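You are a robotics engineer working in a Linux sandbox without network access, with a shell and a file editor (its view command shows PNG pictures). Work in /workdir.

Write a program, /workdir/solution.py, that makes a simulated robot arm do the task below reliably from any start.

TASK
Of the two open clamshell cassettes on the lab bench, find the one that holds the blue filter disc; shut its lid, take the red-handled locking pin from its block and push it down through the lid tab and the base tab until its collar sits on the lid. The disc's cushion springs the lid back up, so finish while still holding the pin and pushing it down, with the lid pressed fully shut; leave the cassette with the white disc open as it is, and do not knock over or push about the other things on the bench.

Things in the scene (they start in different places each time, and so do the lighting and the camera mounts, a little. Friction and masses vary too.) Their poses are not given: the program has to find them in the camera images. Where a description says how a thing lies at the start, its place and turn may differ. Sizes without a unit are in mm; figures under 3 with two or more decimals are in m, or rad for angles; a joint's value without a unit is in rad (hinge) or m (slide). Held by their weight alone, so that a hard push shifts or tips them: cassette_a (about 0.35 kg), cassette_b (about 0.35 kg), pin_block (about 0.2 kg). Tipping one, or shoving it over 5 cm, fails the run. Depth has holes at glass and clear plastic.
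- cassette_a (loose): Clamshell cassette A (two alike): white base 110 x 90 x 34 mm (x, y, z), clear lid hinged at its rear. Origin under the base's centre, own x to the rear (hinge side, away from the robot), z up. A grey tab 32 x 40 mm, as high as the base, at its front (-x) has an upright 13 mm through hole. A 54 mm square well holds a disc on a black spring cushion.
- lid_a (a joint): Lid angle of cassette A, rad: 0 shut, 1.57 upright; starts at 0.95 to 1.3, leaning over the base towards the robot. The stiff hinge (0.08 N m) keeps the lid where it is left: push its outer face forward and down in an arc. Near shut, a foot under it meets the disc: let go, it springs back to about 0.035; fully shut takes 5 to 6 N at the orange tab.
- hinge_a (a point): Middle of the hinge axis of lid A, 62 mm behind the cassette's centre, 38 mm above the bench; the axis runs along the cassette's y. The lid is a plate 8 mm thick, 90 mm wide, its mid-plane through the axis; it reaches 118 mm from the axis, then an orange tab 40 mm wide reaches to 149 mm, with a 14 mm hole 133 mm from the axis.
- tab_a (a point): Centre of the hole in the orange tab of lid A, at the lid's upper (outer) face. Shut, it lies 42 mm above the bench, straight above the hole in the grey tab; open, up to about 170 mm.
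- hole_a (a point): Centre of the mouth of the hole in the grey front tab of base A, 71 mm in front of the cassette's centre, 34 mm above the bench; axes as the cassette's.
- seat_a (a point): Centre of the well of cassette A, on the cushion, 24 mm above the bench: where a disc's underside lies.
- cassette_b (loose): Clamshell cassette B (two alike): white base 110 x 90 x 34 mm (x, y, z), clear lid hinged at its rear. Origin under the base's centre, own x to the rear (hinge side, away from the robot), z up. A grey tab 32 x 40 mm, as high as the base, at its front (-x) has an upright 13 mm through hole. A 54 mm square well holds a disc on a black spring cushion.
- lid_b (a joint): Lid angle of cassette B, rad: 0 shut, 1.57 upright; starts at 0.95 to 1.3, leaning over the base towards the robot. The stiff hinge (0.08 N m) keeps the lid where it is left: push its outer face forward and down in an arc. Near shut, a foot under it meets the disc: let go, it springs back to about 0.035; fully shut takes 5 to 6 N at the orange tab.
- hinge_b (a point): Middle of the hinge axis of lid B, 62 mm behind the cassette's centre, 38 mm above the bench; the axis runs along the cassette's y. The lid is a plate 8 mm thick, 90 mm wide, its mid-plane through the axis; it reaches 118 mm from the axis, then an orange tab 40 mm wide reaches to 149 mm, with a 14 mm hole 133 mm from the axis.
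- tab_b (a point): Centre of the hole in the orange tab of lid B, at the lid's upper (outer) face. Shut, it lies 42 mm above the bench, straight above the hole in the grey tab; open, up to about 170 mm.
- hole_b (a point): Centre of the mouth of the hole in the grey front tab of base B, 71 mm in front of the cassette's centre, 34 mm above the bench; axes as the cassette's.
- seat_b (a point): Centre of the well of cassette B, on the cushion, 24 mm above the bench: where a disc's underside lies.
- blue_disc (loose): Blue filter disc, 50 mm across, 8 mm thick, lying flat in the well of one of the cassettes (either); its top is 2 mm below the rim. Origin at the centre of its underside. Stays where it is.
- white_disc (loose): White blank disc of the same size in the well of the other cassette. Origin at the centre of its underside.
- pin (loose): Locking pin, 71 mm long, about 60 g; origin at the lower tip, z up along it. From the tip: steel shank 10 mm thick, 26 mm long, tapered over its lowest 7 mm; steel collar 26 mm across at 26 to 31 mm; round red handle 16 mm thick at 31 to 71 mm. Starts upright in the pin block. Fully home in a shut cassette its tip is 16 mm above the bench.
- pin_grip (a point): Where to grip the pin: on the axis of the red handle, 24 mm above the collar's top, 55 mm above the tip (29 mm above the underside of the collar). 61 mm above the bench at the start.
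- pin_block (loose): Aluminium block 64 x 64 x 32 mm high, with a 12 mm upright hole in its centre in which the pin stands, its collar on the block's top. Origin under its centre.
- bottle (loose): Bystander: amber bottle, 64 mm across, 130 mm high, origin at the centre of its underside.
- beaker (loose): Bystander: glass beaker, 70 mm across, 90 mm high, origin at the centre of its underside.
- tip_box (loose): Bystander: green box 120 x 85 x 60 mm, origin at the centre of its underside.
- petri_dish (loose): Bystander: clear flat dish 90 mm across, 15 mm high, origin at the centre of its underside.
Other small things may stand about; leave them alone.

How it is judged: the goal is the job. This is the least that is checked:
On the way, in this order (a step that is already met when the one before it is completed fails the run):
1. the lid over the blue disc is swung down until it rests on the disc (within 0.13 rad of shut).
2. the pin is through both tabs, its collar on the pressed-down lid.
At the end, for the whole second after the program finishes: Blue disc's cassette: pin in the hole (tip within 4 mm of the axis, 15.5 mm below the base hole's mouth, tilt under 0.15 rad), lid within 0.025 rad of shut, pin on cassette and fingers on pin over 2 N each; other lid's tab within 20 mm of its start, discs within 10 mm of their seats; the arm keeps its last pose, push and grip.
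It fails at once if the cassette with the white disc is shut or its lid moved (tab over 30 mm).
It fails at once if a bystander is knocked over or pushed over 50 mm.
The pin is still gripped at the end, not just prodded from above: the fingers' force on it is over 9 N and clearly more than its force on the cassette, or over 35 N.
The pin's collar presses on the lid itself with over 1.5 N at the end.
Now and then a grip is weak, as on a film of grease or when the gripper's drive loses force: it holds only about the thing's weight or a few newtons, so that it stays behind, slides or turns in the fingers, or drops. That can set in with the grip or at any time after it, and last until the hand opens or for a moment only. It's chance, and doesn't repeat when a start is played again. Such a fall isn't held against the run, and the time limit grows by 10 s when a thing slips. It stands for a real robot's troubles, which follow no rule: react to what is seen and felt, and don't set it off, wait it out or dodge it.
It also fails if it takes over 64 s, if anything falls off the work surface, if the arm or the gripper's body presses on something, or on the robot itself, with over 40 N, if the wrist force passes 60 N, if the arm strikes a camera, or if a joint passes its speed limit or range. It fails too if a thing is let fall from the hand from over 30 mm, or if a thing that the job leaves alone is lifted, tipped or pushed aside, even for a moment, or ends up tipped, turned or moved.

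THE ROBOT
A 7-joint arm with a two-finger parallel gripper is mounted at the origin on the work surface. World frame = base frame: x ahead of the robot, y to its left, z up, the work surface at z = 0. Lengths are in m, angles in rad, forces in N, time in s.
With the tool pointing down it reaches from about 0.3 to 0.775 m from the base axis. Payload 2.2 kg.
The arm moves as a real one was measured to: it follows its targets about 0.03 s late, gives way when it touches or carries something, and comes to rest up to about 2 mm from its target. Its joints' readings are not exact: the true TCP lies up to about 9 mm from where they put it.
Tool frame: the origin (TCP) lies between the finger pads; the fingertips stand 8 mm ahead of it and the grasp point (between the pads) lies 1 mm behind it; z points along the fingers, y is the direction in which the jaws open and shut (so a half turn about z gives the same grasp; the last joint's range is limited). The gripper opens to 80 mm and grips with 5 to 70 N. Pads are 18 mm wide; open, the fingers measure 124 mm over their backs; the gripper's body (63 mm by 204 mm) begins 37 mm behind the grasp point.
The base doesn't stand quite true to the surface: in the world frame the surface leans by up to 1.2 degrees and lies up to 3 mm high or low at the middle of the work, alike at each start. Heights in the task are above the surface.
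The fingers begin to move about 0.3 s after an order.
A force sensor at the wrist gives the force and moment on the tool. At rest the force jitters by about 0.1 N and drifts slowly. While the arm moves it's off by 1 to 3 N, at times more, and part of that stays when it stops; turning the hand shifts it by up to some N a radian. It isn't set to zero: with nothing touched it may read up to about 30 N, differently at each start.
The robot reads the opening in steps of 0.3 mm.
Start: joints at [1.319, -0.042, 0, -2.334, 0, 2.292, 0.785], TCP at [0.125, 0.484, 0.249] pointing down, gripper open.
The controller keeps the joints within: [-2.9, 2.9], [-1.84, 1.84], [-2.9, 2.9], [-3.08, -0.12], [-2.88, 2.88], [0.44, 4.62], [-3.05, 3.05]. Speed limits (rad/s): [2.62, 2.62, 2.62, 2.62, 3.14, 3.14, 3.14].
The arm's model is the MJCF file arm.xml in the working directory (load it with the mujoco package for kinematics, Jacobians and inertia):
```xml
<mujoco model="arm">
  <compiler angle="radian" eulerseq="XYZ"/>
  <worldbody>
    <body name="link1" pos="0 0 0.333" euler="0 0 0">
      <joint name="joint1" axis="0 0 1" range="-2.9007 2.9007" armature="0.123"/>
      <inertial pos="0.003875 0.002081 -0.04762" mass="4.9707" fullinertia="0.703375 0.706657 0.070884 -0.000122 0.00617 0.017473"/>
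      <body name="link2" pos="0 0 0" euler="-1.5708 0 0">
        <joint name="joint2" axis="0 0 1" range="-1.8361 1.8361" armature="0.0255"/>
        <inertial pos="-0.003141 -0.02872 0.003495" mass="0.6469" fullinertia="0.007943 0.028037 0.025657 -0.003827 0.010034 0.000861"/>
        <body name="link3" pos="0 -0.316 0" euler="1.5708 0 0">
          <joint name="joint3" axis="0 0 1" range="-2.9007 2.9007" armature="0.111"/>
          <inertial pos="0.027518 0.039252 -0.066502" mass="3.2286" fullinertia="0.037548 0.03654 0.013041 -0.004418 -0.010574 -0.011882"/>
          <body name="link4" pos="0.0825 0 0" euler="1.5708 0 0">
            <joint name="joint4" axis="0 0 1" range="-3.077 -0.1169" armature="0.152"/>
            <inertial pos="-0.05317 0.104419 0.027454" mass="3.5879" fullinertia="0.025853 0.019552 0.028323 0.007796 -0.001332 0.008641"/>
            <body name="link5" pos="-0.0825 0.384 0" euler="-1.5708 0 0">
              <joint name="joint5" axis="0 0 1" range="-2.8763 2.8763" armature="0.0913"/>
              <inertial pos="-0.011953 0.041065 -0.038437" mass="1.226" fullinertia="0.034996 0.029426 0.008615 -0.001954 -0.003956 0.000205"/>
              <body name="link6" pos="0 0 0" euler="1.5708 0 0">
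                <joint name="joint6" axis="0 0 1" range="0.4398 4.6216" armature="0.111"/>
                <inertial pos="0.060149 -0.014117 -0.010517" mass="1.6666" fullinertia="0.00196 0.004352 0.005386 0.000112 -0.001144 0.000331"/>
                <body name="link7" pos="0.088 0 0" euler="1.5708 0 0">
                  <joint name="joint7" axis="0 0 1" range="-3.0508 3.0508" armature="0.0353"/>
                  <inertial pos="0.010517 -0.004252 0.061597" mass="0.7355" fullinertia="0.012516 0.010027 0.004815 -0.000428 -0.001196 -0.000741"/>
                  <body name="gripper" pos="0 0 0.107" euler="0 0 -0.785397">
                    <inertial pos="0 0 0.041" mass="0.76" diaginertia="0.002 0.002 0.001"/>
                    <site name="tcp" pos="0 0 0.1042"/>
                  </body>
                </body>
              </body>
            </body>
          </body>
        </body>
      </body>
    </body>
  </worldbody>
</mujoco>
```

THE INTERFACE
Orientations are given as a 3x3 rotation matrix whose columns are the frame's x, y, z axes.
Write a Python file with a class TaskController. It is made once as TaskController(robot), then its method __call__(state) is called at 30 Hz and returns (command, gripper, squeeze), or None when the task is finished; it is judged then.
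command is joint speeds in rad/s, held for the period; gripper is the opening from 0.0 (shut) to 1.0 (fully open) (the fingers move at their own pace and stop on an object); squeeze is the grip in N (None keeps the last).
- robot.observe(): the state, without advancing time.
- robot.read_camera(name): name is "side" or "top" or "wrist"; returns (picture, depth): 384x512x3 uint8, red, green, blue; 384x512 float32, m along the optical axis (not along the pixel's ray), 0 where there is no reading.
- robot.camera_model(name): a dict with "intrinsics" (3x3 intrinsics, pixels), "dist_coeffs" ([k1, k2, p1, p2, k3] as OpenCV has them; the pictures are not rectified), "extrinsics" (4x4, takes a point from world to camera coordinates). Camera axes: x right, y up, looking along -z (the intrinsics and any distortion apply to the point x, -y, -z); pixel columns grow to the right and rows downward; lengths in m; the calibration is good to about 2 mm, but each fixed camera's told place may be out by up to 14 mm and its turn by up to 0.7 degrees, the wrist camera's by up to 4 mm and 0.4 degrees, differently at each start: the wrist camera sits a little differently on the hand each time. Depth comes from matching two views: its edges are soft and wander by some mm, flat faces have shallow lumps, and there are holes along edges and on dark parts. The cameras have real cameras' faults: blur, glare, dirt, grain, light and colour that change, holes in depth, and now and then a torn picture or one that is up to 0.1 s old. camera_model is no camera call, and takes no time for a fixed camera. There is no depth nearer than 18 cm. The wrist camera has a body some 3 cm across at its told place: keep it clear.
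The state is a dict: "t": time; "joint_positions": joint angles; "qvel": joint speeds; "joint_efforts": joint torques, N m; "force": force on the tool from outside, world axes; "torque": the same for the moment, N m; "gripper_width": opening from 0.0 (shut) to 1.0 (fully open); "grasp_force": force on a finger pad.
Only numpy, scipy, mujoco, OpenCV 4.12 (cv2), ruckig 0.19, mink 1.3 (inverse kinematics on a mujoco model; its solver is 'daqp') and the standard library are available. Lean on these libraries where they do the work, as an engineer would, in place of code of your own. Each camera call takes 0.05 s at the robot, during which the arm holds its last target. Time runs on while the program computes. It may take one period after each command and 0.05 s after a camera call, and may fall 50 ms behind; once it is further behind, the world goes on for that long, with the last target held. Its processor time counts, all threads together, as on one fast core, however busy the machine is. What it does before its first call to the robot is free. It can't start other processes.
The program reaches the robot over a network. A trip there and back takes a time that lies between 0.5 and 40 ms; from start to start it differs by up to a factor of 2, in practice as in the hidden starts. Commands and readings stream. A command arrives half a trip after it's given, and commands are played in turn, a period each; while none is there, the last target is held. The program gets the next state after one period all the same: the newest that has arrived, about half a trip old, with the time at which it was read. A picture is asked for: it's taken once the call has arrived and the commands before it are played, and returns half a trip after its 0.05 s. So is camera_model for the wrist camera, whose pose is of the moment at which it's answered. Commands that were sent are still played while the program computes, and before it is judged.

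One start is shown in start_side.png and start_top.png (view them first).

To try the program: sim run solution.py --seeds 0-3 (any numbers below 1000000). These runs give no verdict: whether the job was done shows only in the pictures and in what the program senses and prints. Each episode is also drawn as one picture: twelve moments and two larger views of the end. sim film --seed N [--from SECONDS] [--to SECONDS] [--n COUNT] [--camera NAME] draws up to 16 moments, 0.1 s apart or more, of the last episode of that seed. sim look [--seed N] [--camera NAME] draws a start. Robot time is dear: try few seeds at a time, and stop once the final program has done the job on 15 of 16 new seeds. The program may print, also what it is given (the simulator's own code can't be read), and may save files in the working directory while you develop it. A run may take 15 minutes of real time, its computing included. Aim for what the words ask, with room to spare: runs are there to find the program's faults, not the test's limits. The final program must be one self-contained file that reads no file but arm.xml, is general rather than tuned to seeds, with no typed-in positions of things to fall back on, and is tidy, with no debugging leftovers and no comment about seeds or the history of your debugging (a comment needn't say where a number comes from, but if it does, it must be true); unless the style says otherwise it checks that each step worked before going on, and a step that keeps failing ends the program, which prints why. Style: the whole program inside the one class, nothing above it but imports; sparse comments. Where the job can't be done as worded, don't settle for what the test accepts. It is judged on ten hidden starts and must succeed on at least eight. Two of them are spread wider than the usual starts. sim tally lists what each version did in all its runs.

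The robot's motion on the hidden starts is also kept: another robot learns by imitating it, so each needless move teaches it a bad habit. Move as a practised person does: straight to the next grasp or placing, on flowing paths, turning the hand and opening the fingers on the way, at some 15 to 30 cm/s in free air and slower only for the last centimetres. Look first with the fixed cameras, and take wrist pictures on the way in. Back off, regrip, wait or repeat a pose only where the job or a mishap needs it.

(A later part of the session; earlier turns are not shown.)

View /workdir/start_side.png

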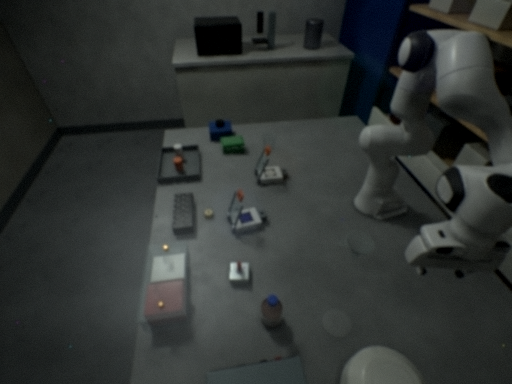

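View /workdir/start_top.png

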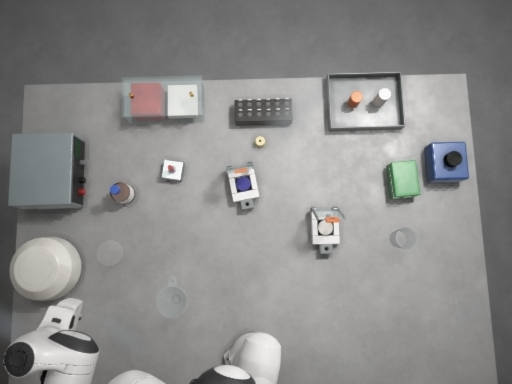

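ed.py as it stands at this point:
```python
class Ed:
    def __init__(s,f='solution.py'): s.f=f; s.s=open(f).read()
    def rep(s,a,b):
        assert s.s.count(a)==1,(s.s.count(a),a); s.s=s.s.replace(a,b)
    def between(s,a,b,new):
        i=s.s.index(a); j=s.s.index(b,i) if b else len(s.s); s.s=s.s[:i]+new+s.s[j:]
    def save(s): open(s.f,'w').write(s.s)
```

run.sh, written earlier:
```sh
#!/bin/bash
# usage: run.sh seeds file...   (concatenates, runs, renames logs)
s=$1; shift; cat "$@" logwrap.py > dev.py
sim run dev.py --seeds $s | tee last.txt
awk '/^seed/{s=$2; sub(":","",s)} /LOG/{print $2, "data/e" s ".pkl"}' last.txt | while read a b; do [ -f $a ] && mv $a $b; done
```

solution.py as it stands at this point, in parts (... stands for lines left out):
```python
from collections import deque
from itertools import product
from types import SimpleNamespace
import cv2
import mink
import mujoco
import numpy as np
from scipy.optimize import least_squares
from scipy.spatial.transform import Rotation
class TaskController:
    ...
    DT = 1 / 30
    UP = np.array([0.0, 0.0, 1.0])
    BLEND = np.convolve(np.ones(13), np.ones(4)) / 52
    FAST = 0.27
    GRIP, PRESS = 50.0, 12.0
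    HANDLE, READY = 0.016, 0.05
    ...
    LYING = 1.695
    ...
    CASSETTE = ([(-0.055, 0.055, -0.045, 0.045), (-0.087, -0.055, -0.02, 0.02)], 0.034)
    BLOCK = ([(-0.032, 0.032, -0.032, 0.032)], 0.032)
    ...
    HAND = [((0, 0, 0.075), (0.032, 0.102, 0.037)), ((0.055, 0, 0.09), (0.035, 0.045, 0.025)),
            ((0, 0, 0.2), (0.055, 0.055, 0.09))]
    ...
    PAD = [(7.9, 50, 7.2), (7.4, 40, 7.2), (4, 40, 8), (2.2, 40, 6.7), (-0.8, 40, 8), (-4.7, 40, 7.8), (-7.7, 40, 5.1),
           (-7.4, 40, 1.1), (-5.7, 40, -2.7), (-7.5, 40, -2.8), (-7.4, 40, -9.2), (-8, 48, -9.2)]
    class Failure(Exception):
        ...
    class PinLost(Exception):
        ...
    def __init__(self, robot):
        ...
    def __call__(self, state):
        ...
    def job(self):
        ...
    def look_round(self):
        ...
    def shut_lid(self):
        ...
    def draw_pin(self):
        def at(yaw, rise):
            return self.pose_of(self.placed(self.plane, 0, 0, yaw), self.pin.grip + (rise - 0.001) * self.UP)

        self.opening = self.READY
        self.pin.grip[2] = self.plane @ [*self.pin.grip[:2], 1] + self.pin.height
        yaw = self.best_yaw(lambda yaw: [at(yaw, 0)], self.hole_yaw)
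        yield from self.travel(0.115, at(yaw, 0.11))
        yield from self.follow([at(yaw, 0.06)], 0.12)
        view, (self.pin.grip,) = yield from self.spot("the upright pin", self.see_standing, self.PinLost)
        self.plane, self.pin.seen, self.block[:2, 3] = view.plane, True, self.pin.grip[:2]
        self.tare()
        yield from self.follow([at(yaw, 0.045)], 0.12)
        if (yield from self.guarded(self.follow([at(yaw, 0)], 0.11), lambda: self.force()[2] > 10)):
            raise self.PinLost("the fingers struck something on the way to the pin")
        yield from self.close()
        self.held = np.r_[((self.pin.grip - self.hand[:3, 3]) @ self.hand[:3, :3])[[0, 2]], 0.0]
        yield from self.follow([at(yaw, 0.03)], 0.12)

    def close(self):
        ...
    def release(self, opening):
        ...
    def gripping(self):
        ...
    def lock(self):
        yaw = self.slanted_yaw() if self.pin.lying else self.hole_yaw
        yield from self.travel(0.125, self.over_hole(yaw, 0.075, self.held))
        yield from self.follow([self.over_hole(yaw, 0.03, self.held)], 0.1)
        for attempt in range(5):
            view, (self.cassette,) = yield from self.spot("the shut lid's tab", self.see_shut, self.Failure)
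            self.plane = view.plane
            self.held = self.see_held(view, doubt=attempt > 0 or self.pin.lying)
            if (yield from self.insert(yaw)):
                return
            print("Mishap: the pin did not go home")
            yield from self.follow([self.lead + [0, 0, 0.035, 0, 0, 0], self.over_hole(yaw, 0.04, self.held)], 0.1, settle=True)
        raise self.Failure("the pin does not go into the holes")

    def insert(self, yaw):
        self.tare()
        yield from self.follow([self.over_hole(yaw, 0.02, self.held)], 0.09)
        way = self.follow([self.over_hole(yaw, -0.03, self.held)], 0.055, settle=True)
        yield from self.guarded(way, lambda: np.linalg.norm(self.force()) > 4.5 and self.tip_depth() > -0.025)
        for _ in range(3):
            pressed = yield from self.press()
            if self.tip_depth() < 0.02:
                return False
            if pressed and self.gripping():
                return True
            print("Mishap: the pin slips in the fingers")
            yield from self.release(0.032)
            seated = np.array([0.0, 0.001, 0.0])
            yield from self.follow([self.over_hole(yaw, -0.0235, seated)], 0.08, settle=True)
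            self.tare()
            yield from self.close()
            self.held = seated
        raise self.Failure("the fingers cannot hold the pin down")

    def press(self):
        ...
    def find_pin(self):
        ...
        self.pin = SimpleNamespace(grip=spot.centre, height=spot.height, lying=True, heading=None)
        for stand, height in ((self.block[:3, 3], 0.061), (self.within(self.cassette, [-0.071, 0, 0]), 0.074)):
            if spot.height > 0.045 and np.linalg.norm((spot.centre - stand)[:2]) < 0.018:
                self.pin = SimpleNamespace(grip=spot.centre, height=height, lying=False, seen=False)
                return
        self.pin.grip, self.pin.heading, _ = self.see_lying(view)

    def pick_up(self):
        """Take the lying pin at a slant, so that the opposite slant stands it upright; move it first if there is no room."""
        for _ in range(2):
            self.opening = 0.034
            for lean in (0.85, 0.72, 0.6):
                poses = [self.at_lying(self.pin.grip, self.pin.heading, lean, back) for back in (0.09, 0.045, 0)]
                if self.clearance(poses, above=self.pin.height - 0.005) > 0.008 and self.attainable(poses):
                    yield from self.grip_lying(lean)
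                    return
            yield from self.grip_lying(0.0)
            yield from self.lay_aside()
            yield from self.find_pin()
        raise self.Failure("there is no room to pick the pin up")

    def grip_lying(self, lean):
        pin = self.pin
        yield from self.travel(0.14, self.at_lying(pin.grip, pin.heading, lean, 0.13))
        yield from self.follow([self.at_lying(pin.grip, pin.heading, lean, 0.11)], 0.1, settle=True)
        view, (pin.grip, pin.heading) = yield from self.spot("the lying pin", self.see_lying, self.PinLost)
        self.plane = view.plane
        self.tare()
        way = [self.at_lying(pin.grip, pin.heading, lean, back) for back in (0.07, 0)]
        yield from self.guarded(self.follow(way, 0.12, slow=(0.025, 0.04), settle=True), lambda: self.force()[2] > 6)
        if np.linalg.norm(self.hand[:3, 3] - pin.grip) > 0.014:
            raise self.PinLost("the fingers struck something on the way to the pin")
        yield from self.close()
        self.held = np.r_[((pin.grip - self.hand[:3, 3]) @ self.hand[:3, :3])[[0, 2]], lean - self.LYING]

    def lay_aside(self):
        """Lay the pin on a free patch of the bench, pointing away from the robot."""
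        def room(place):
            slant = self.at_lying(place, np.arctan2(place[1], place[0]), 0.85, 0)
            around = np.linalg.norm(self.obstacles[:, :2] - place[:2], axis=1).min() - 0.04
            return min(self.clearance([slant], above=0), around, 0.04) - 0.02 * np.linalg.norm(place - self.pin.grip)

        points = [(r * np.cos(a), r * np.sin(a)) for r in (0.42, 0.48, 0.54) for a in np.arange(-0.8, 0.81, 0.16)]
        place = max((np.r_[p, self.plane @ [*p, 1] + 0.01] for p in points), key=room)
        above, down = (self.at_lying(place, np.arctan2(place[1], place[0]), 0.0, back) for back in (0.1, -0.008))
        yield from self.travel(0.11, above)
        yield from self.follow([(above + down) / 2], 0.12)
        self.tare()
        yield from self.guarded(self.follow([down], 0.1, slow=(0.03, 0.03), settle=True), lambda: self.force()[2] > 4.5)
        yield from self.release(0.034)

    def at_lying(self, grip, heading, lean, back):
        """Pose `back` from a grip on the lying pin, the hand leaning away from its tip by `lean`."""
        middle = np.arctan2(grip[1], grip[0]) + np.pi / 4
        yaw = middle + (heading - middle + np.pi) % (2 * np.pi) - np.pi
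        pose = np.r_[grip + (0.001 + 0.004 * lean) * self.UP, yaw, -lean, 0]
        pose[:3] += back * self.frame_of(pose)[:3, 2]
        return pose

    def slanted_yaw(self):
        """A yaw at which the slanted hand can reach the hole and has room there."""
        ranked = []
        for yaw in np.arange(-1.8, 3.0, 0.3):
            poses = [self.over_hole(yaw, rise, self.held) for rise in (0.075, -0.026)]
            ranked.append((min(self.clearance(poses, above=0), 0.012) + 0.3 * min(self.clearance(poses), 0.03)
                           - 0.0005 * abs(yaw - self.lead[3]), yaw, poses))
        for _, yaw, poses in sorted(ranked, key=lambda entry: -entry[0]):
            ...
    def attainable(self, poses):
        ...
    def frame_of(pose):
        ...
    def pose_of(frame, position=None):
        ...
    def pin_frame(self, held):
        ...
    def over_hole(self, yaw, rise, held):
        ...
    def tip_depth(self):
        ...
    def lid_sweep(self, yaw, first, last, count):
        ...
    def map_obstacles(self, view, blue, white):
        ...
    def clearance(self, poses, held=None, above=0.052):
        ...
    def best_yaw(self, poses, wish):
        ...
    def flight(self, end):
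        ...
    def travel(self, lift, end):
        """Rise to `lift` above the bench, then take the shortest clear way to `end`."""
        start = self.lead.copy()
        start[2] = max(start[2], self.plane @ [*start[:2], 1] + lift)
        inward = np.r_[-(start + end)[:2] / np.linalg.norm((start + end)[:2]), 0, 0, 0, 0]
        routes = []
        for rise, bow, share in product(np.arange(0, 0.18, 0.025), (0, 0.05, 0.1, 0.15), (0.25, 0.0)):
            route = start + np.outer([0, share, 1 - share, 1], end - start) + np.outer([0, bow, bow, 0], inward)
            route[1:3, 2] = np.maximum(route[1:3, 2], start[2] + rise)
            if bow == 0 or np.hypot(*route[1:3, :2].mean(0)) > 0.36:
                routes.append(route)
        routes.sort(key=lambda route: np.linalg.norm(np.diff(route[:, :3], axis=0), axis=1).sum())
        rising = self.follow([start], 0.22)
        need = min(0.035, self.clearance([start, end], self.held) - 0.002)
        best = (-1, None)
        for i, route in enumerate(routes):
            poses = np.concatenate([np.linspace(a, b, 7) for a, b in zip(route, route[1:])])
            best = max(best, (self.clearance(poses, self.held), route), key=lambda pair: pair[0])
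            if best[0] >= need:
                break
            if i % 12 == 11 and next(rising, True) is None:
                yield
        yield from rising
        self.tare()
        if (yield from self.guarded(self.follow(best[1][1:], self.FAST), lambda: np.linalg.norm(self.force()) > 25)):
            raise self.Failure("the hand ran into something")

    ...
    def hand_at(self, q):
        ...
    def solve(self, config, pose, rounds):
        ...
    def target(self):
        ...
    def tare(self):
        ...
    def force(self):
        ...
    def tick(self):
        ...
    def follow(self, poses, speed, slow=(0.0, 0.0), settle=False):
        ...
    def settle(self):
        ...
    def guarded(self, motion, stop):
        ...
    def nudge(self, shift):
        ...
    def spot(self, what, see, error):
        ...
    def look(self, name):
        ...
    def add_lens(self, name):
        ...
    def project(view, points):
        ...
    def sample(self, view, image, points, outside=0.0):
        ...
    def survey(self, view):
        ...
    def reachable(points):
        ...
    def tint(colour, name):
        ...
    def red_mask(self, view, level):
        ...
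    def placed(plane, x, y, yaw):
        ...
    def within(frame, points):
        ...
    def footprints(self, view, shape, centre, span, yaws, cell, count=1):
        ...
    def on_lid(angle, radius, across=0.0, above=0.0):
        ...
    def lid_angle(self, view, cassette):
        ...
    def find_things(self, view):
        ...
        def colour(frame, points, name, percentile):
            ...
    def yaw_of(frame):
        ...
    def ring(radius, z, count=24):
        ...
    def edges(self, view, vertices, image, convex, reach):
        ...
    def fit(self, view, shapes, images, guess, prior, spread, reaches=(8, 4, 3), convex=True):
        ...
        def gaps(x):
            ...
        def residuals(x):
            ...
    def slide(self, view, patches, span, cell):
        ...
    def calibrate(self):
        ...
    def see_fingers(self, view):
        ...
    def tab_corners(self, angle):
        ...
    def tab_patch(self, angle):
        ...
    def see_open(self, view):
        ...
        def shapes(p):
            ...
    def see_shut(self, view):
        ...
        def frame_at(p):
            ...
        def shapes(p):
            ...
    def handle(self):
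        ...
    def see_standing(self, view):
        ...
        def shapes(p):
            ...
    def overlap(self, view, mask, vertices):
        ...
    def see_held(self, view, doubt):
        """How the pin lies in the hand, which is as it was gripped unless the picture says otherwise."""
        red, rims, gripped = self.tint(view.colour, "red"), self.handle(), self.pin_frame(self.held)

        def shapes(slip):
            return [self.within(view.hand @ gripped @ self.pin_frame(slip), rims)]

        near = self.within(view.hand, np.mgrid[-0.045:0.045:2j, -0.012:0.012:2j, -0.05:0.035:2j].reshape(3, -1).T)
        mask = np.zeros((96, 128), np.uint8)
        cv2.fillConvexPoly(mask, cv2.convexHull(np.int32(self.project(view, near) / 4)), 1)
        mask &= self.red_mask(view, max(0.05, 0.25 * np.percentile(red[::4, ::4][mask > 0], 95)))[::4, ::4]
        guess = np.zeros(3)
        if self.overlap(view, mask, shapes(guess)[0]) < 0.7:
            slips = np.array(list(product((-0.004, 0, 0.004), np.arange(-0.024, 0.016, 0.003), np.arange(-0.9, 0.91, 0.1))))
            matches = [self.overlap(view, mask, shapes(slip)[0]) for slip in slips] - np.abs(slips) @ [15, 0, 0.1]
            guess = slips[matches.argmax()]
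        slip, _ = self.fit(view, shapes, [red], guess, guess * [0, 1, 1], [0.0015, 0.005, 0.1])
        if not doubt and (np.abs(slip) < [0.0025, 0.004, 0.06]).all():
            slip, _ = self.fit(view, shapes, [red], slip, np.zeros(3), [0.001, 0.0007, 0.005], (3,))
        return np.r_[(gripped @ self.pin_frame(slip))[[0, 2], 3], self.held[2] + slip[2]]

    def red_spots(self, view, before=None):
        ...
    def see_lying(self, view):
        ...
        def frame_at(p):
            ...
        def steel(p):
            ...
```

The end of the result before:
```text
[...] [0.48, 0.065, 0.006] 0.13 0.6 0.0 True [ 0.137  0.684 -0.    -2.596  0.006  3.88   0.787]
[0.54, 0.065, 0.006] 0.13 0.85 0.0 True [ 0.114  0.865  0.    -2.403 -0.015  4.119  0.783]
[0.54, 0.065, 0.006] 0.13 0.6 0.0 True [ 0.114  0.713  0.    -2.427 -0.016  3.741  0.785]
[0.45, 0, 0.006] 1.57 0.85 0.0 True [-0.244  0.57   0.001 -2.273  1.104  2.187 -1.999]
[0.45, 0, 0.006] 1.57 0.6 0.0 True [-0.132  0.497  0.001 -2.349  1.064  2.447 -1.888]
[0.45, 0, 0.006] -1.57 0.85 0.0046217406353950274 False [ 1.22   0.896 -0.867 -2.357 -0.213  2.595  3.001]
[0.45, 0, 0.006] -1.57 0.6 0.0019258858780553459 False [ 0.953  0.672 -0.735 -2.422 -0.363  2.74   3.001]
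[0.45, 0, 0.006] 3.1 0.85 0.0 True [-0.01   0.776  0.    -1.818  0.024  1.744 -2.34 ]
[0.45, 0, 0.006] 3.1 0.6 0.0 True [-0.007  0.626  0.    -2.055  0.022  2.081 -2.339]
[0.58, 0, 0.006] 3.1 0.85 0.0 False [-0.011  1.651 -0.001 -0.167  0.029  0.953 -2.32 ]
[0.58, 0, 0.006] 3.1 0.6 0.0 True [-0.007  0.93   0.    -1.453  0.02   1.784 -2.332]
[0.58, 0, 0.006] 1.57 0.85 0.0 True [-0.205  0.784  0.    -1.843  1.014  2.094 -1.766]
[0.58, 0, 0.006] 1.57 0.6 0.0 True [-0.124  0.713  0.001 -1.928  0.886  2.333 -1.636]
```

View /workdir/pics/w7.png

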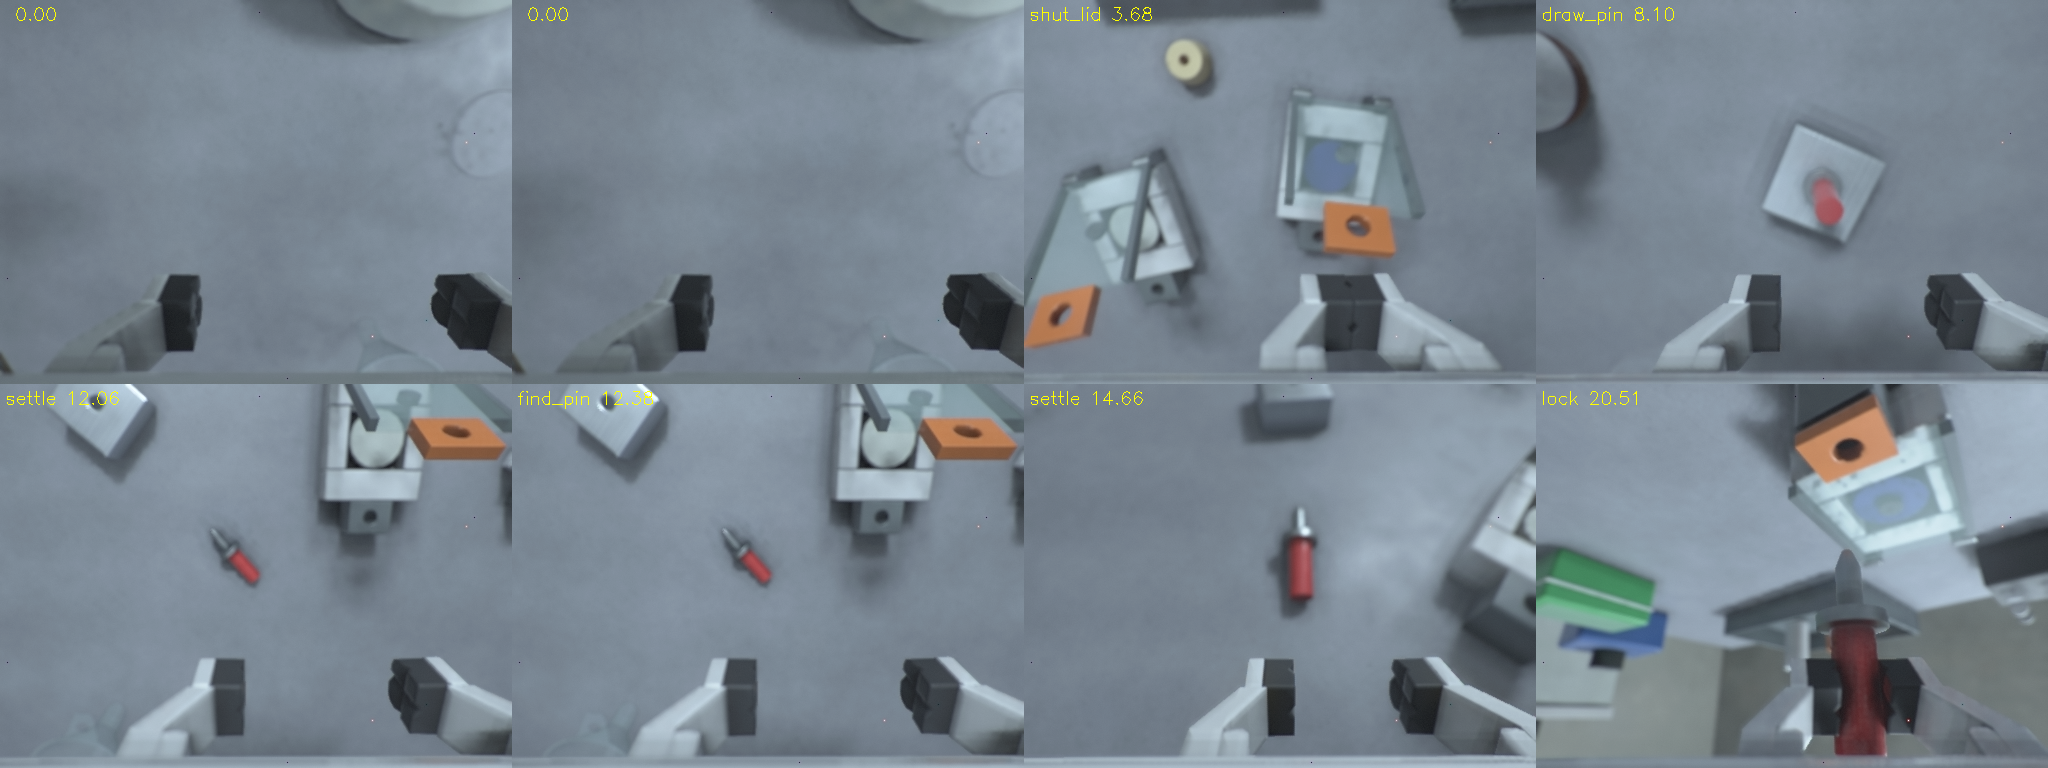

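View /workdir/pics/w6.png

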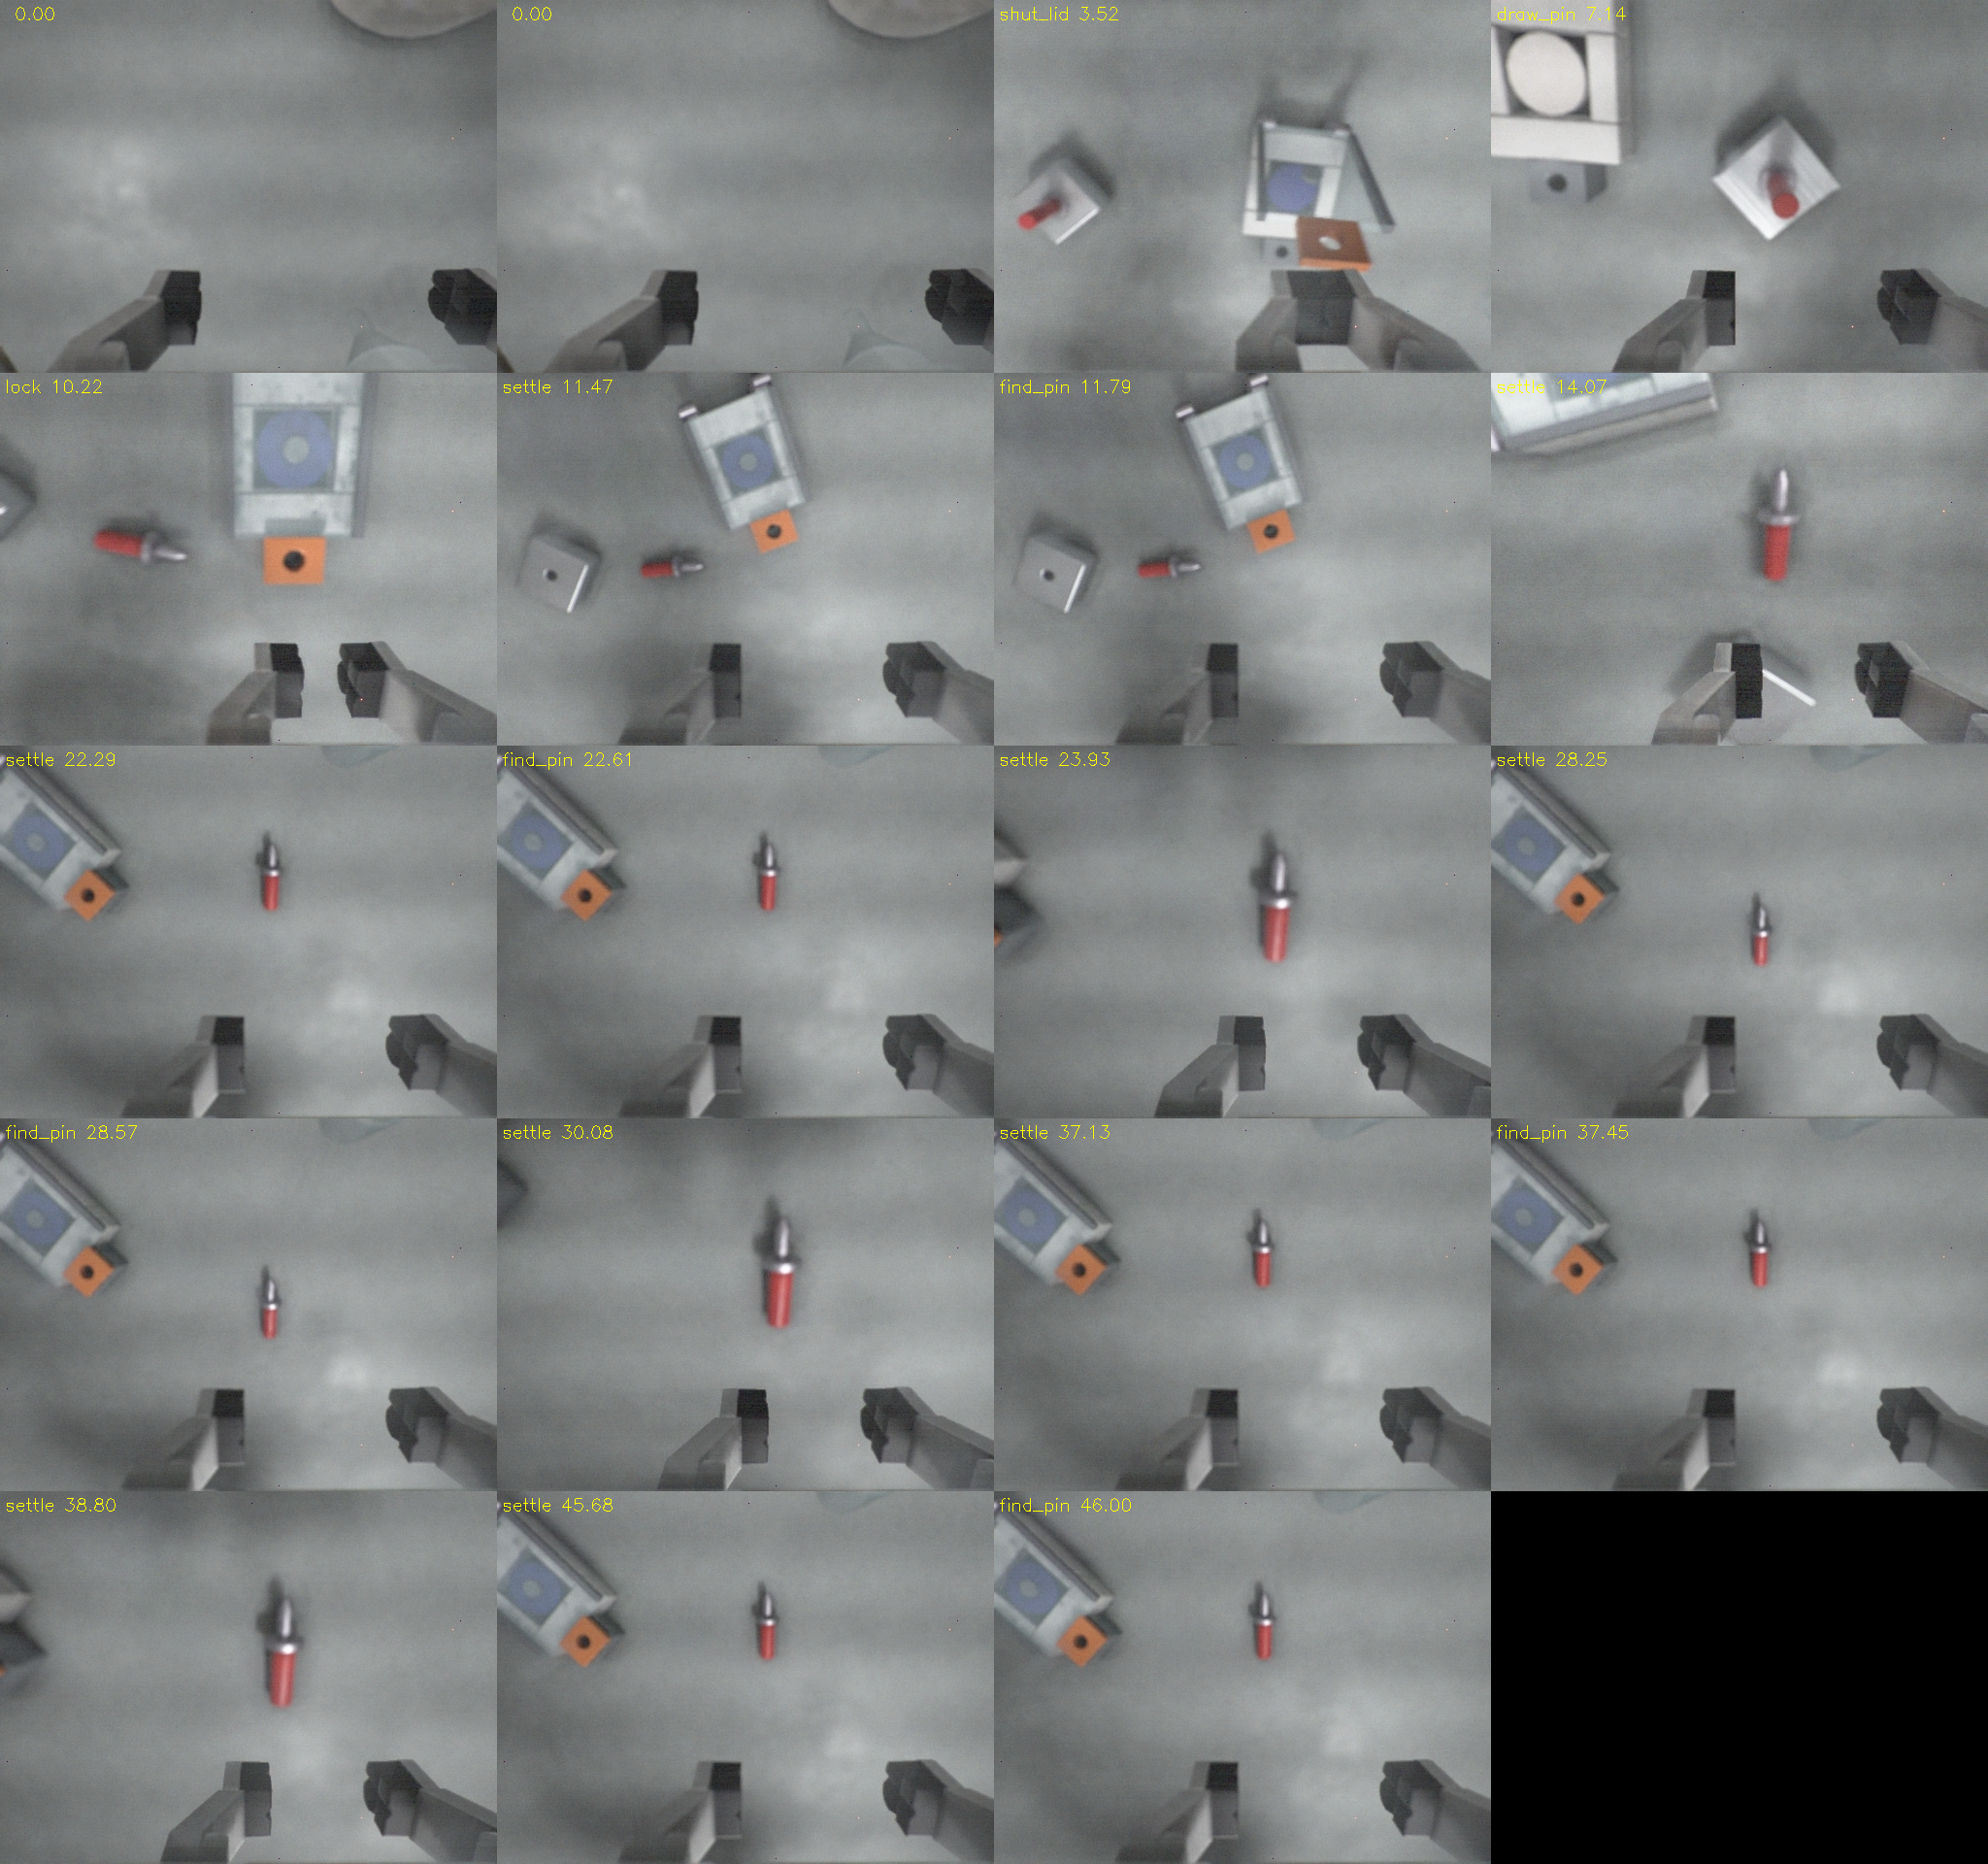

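```bash
cd /workdir; python - <<'E'
from ed import Ed
e=Ed()
e.rep('''        yield from self.travel(0.115, at(yaw, 0.11))
        yield from self.follow([at(yaw, 0.06)], 0.12)
''','''        yield from self.travel(0.115, at(yaw, 0.12))
        yield from self.follow([at(yaw, 0.055)], 0.115)
''')
e.rep("self.see_standing, self.PinLost)","self.see_standing, self.PinLost, 0.004)")
e.rep("self.follow([at(yaw, 0.045)], 0.12)","self.follow([at(yaw, 0.045)], 0.115)")
e.rep('''self.over_hole(yaw, 0.075, self.held))
        yield from self.follow([self.over_hole(yaw, 0.03, self.held)], 0.1)''','''self.over_hole(yaw, 0.08, self.held))
        yield from self.follow([self.over_hole(yaw, 0.025, self.held)], 0.095)''')
e.rep("self.follow([self.over_hole(yaw, 0.02, self.held)], 0.09)","self.follow([self.over_hole(yaw, 0.017, self.held)], 0.08)")
e.rep("self.see_shut, self.Failure)","self.see_shut, self.Failure, 0.003)")
e.rep("self.follow(best[1][1:], self.FAST), lambda","self.follow(best[1][1:], self.FAST, slow=(0.025, 0.18)), lambda")
e.between("    def spot(","    def look(",'''    def spot(self, what, see, error, sag=1.0):
        """Find something with the wrist camera; if the picture is no good, come to rest and take more."""
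        for attempt in range(6):
            view = self.look("wrist")
            if self.survey(view):
                # On the way down, a picture that shows the bench over `sag` too low may be an old one.
                if attempt == 0 and (self.plane - view.plane) @ [*self.lead[:2], 1] > sag:
                    yield from self.tick()
                    continue
                *found, quality = see(view)
                if quality > 0.4:
                    return view, found
            yield from self.settle()
        raise error(f"the wrist camera does not find {what}")

''')
e.rep('''        slip, _ = self.fit(view, shapes, [red], guess, guess''','''        if self.overlap(view, mask, shapes(guess)[0]) < 0.15 and not self.gripping():
            raise self.PinLost("the pin is not to be seen in the fingers")
        slip, _ = self.fit(view, shapes, [red], guess, guess''')
e.between("    def pick_up","    def grip_lying",'''    def pick_up(self):
        """Take the lying pin at a slant, so that the opposite slant stands it upright; move it first if there is no room."""
        for attempt in range(3):
            self.opening = 0.034
            for lean in (0.85, 0.72, 0.6):
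                poses = self.slant_approach(self.pin.grip, self.pin.heading, lean)
                if self.clearance(poses, above=self.pin.height - 0.005) > 0.008 and self.attainable(poses):
                    yield from self.grip_lying(lean)
                    return
            if attempt < 2:
                yield from self.grip_lying(0.0)
                yield from self.lay_aside()
        raise self.Failure("there is no room to pick the pin up")

    def slant_approach(self, grip, heading, lean):
        return [self.at_lying(grip, heading, lean, back) for back in (0.13, 0.06, 0)]

''')
e.between("    def lay_aside","    def at_lying",'''    def lay_aside(self):
        """Lay the pin on a free patch of the bench, turned so that it can be taken at a slant."""
        yield from self.follow([self.lead + [0, 0, 0.09, 0, 0, 0]], 0.18)
        choices = []
        for radius, bearing in product((0.38, 0.44, 0.5, 0.56), np.arange(-0.8, 0.81, 0.16)):
            place = radius * np.array([np.cos(bearing), np.sin(bearing), 0])
            place[2] = self.plane @ [*place[:2], 1] + 0.01
            if np.linalg.norm(self.obstacles[:, :2] - place[:2], axis=1).min() > 0.07:
                for heading in bearing + np.array([-0.9, 0.9, 1.6, 2.3]):
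                    room = self.clearance(self.slant_approach(place, heading, 0.85), above=0)
                    way = np.linalg.norm(place - self.pin.grip) + 0.1 * abs(heading - self.lead[3])
                    choices.append((min(room, 0.03) - 0.02 * way, place, heading))
        for _, place, heading in sorted(choices, key=lambda choice: -choice[0])[:20]:
            above, down = (self.at_lying(place, heading, 0.0, back) for back in (0.1, -0.008))
            if self.attainable([above] + self.slant_approach(place, heading, 0.85)):
                break
        else:
            raise self.Failure("there is no free patch to lay the pin on")
        yield from self.travel(0.1, above)
        yield from self.follow([(above + down) / 2], 0.12)
        self.tare()
        yield from self.guarded(self.follow([down], 0.1, slow=(0.025, 0.03), settle=True),
                                lambda: self.force()[2] > 4.5 and self.hand[2, 3] < place[2] + 0.015)
        yield from self.release(0.034)
        self.pin = SimpleNamespace(grip=place, height=0.01, lying=True, heading=heading)

''')
e.save()
E
./run.sh 1,4,6,12 solution.py m_drop.py inject.py | grep -v -e LOG -e printed;  ./run.sh 13,14 solution.py m_slide.py inject.py | grep -v -e LOG -e printed;  ./run.sh 15 solution.py m_stay.py inject.py | grep -v -e LOG -e printed;  ./run.sh 16 solution.py m_weak.py inject.py | grep -v -e LOG -e printed
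```

```text
seed 1: ran (27.43 s, 0.06 s of it while the program computed)
  peaks (forces smoothed over 0.04 s; joint_speed as a share of its limit): {'wrist_N': 11.27, 'joint_speed': 0.58}
    3.41 cal [ 1.4 -2.5 -1. ] q0.99 open [ 489. -174.   -7.] d [ -1. -21.  -7.] yaw -0.07/-0.06 ang 1.29/1.26 q0.83
    8.50 pin [564. 314.  61.] d [8.8 0.9 0.4] q0.96 yaw 0.15
    Mishap: the pin has left the fingers
    13.27 lying [347. -26.   6.] head 1.6452512025952697 q1.00 h0.010
    13.27 grip_lying 0.72
    15.92 lying [346. -18.   9.] head 1.6670460874824613 q1.00 h0.010
    21.30 hole d [ 2.4 -2.2 -0.4] q0.99 yaw 1.82
    21.30 held [-2.762 -3.633 -0.975] fit [0.974 1.08  0.072] q0.51 iou 0.81/0.81 -> [-3.11  -2.221 -0.903]
    22.82 press True depth 1.2->2.1 off [ 1.2 -0.7] F [-1.5  1.1 11.5] g50
    Mishap: the pin did not go home
    23.88 hole d [ 0.1 -0.  -0.1] q0.99 yaw 1.81
    23.88 held [-3.11  -2.221 -0.903] fit [-1.439  0.869  0.113] q0.61 iou 0.83/0.83 -> [-4.683 -2.812 -0.791]
    26.13 press True depth 25.9->26.1 off [ 0.8 -0.8] F [-2.4  1.4 11.1] g50
    Locked: the pin is home and held down.
seed 4: ran (22.65 s, 0.07 s of it while the program computed)
  peaks (forces smoothed over 0.04 s; joint_speed as a share of its limit): {'wrist_N': 11.41, 'joint_speed': 0.58}
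    3.29 cal [-0.9  0.4  2.8] q1.00 open [557. -41.  -6.] d [ 2. -1.  5.] yaw -0.22/-0.24 ang 1.11/1.13 q0.79
    6.67 pin [ 554. -169.   54.] d [7.9 1.1 0.9] q0.95 yaw -0.24
    9.60 hole d [-0.4 -0.6 -0.1] q0.97 yaw -0.24
    Mishap: the pin is not to be seen in the fingers
    11.17 lying [459.  93.   6.] head 1.9545583618614344 q1.00 h0.010
    11.17 grip_lying 0.72
    13.98 lying [458.  95.   9.] head 1.9368283555514034 q0.97 h0.010
    19.37 hole d [ 0.1  0.1 -0.5] q0.89 yaw 2.69
    19.37 held [-2.463 -3.62  -0.975] fit [-1.369  0.134 -0.006] q0.59 iou 0.74/0.74 -> [-3.342 -4.678 -0.981]
    21.35 press True depth 26.8->27.1 off [ 1.5 -0.6] F [-2.9  0.4 11.3] g50
    Locked: the pin is home and held down.
seed 6: ran (32.22 s, 0.07 s of it while the program computed)
  peaks (forces smoothed over 0.04 s; joint_speed as a share of its limit): {'wrist_N': 10.72, 'joint_speed': 0.59}
    3.52 cal [-0.2  1.5 -3.2] q0.99 open [ 498. -184.   -7.] d [ -2.   6. -10.] yaw -0.09/-0.03 ang 1.13/1.16 q0.81
    7.34 pin [475.  53.  58.] d [ 0.9 -1.3 -0.1] q0.82 yaw -0.03
    10.53 hole d [ 1.8 -1.1 -0.5] q1.00 yaw -0.03
    Mishap: the pin is not to be seen in the fingers
    12.12 lying [ 406. -308.    1.] head -1.7043475274856172 q1.00 h0.010
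    12.12 grip_lying 0.0
    14.38 lying [ 409. -299.    2.] head -1.692075922426452 q0.77 h0.010
    21.06 grip_lying 0.85
    23.43 lying [ 409. -293.    2.] head 0.2743981169599773 q1.00 h0.010
    28.84 hole d [ 0.3 -2.3  1.2] q0.93 yaw 0.94
    28.84 held [-3.719 -3.333 -0.845] fit [0.343 1.644 0.074] q0.65 iou 0.72/0.72 -> [-4.721 -1.985 -0.771]
    30.93 press True depth 25.8->26.3 off [-0.1  0.3] F [-1.3  1.5 11.5] g50
    Locked: the pin is home and held down.
seed 12: ran (28.86 s, 0.07 s of it while the program computed)
  peaks (forces smoothed over 0.04 s; joint_speed as a share of its limit): {'wrist_N': 12.69, 'joint_speed': 0.4}
    3.72 cal [-1.5 -0.  -2.7] q0.95 open [ 607. -156.   -9.] d [-6. -9. -4.] yaw -0.21/-0.18 ang 1.29/1.28 q0.59
    8.73 pin [477. 359.  62.] d [-1.1 -2.6 -1.8] q0.98 yaw -0.30
    Mishap: the pin has left the fingers
    13.18 lying [429. 143.   7.] head 1.3631938744644183 q1.00 h0.010
    13.18 grip_lying 0.0
    15.19 lying [427. 139.   9.] head 1.3807196949001255 q0.75 h0.010
    20.74 grip_lying 0.0
    22.18 lying [362. 119.   9.] head 1.2230264205629948 q0.77 h0.010
    Giving up: there is no room to pick the pin up
seed 1 drawn, picture: /workdir/pics/film_30_1.png
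seed 4 drawn, picture: /workdir/pics/film_30_4.png
seed 6 drawn, picture: /workdir/pics/film_30_6.png
seed 12 drawn, picture: /workdir/pics/film_30_12.png
4 run
seed 13: ran (31.23 s, 0.06 s of it while the program computed)
  peaks (forces smoothed over 0.04 s; joint_speed as a share of its limit): {'wrist_N': 12.62, 'joint_speed': 0.59}
    3.27 cal [ 0.1  2.  -2.3] q0.94 open [482. -85.  -6.] d [-20. -10. -15.] yaw -0.32/-0.27 ang 1.20/1.22 q0.94
    7.46 pin [598. 212.  59.] d [-0.9 -0.4  2.8] q0.92 yaw -0.27
    Mishap: the pin has left the fingers
    11.60 lying [463.   5.   6.] head 0.9624408808628017 q0.82 h0.010
    11.60 grip_lying 0.0
    13.48 lying [464.  10.   6.] head 0.9762089172660446 q0.77 h0.010
    19.33 grip_lying 0.85
    21.70 lying [476. 167.  10.] head 1.2277806986711783 q0.95 h0.010
    27.28 hole d [ 0.9 -2.3  1.8] q0.81 yaw 0.63
    27.28 held [-3.574 -3.523 -0.845] fit [0.108 0.74  0.156] q0.59 iou 0.75/0.75 -> [-4.057 -2.951 -0.689]
    29.93 press True depth 28.1->28.8 off [-0.8  0.2] F [-2.3  1.4 11.4] g50
    Locked: the pin is home and held down.
seed 14: ran (24.02 s, 0.07 s of it while the program computed)
  peaks (forces smoothed over 0.04 s; joint_speed as a share of its limit): {'wrist_N': 10.96, 'joint_speed': 0.58}
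    3.65 cal [ 1.6  1.1 -1.1] q0.99 open [ 617. -185.   -9.] d [ -5. -15. -12.] yaw 0.12/0.18 ang 1.18/1.17 q0.87
    8.38 pin [621. 263.  59.] d [ 6.   2.7 -0.4] q1.00 yaw 0.18
    Mishap: the pin has left the fingers
    12.41 lying [509.  49.   6.] head 1.1268103776301757 q0.82 h0.010
    12.41 grip_lying 0.85
    14.89 lying [511.  63.   7.] head 1.0990116108710044 q1.00 h0.010
    20.54 hole d [ 1.5 -0.1  0. ] q0.90 yaw 1.82
    20.54 held [-3.6   -3.465 -0.845] fit [ 2.163  0.824 -0.067] q0.55 iou 0.73/0.73 -> [-2.78  -1.3   -0.912]
    22.73 press True depth 26.4->27.4 off [-0.4 -0.5] F [-3.2  1.7 11. ] g50
    Locked: the pin is home and held down.
seed 13 drawn, picture: /workdir/pics/film_32_13.png
seed 14 drawn, picture: /workdir/pics/film_32_14.png
2 run
seed 15: ran (20.07 s, 0.07 s of it while the program computed)
  peaks (forces smoothed over 0.04 s; joint_speed as a share of its limit): {'wrist_N': 11.47, 'joint_speed': 0.26}
    3.95 cal [-1.  -3.3 -2.7] q0.96 open [ 502. -312.  -10.] d [-5. -5. -9.] yaw -0.15/-0.09 ang 1.22/1.23 q0.68
    8.27 pin [653.  -7.  56.] d [ 1.6 -4.7  2. ] q0.94 yaw -0.09
    Mishap: the pin has left the fingers
    13.16 pin [653.  -7.  55.] d [0.4 0.4 1.1] q0.99 yaw -0.09
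    16.89 hole d [ 1.1 -3.6 -1. ] q1.00 yaw -0.09
    16.89 held [0.197 0.948 0.   ] fit [2.086 0.799 0.004] q0.61 iou 0.77/0.77 -> [2.282 1.747 0.004]
    18.77 press True depth 25.4->25.5 off [ 0.3 -0.2] F [-1.9  1.4 11.3] g50
    Locked: the pin is home and held down.
seed 15 drawn, picture: /workdir/pics/film_33_15.png
1 run
seed 16: ran (16.04 s, 0.07 s of it while the program computed)
  peaks (forces smoothed over 0.04 s; joint_speed as a share of its limit): {'wrist_N': 11.72, 'joint_speed': 0.32}
    2.98 cal [ 1.8 -0.5 -2.6] q0.92 open [599.   5.  -4.] d [  7.   5. -11.] yaw 0.19/0.36 ang 0.99/1.03 q0.79
    6.74 pin [673. 196.  59.] d [-2.4  7.9  1.9] q0.99 yaw 0.30
    10.09 hole d [ 0.6  0.6 -0.4] q0.99 yaw 0.90
    10.09 held [0.37  0.981 0.   ] fit [-0.433 -0.455  0.003] q0.77 iou 0.70/0.70 -> [-0.064  0.527  0.003]
    12.04 press True depth 26.4->26.6 off [-0.2 -0.7] F [-2.5  0.5 10.7] g5
    Mishap: the pin slips in the fingers
    14.74 press True depth 23.9->28.4 off [ 0.1 -0.5] F [-3.   0.1 11.4] g50
    Locked: the pin is home and held down.
seed 16 drawn, picture: /workdir/pics/film_34_16.png
1 run
```

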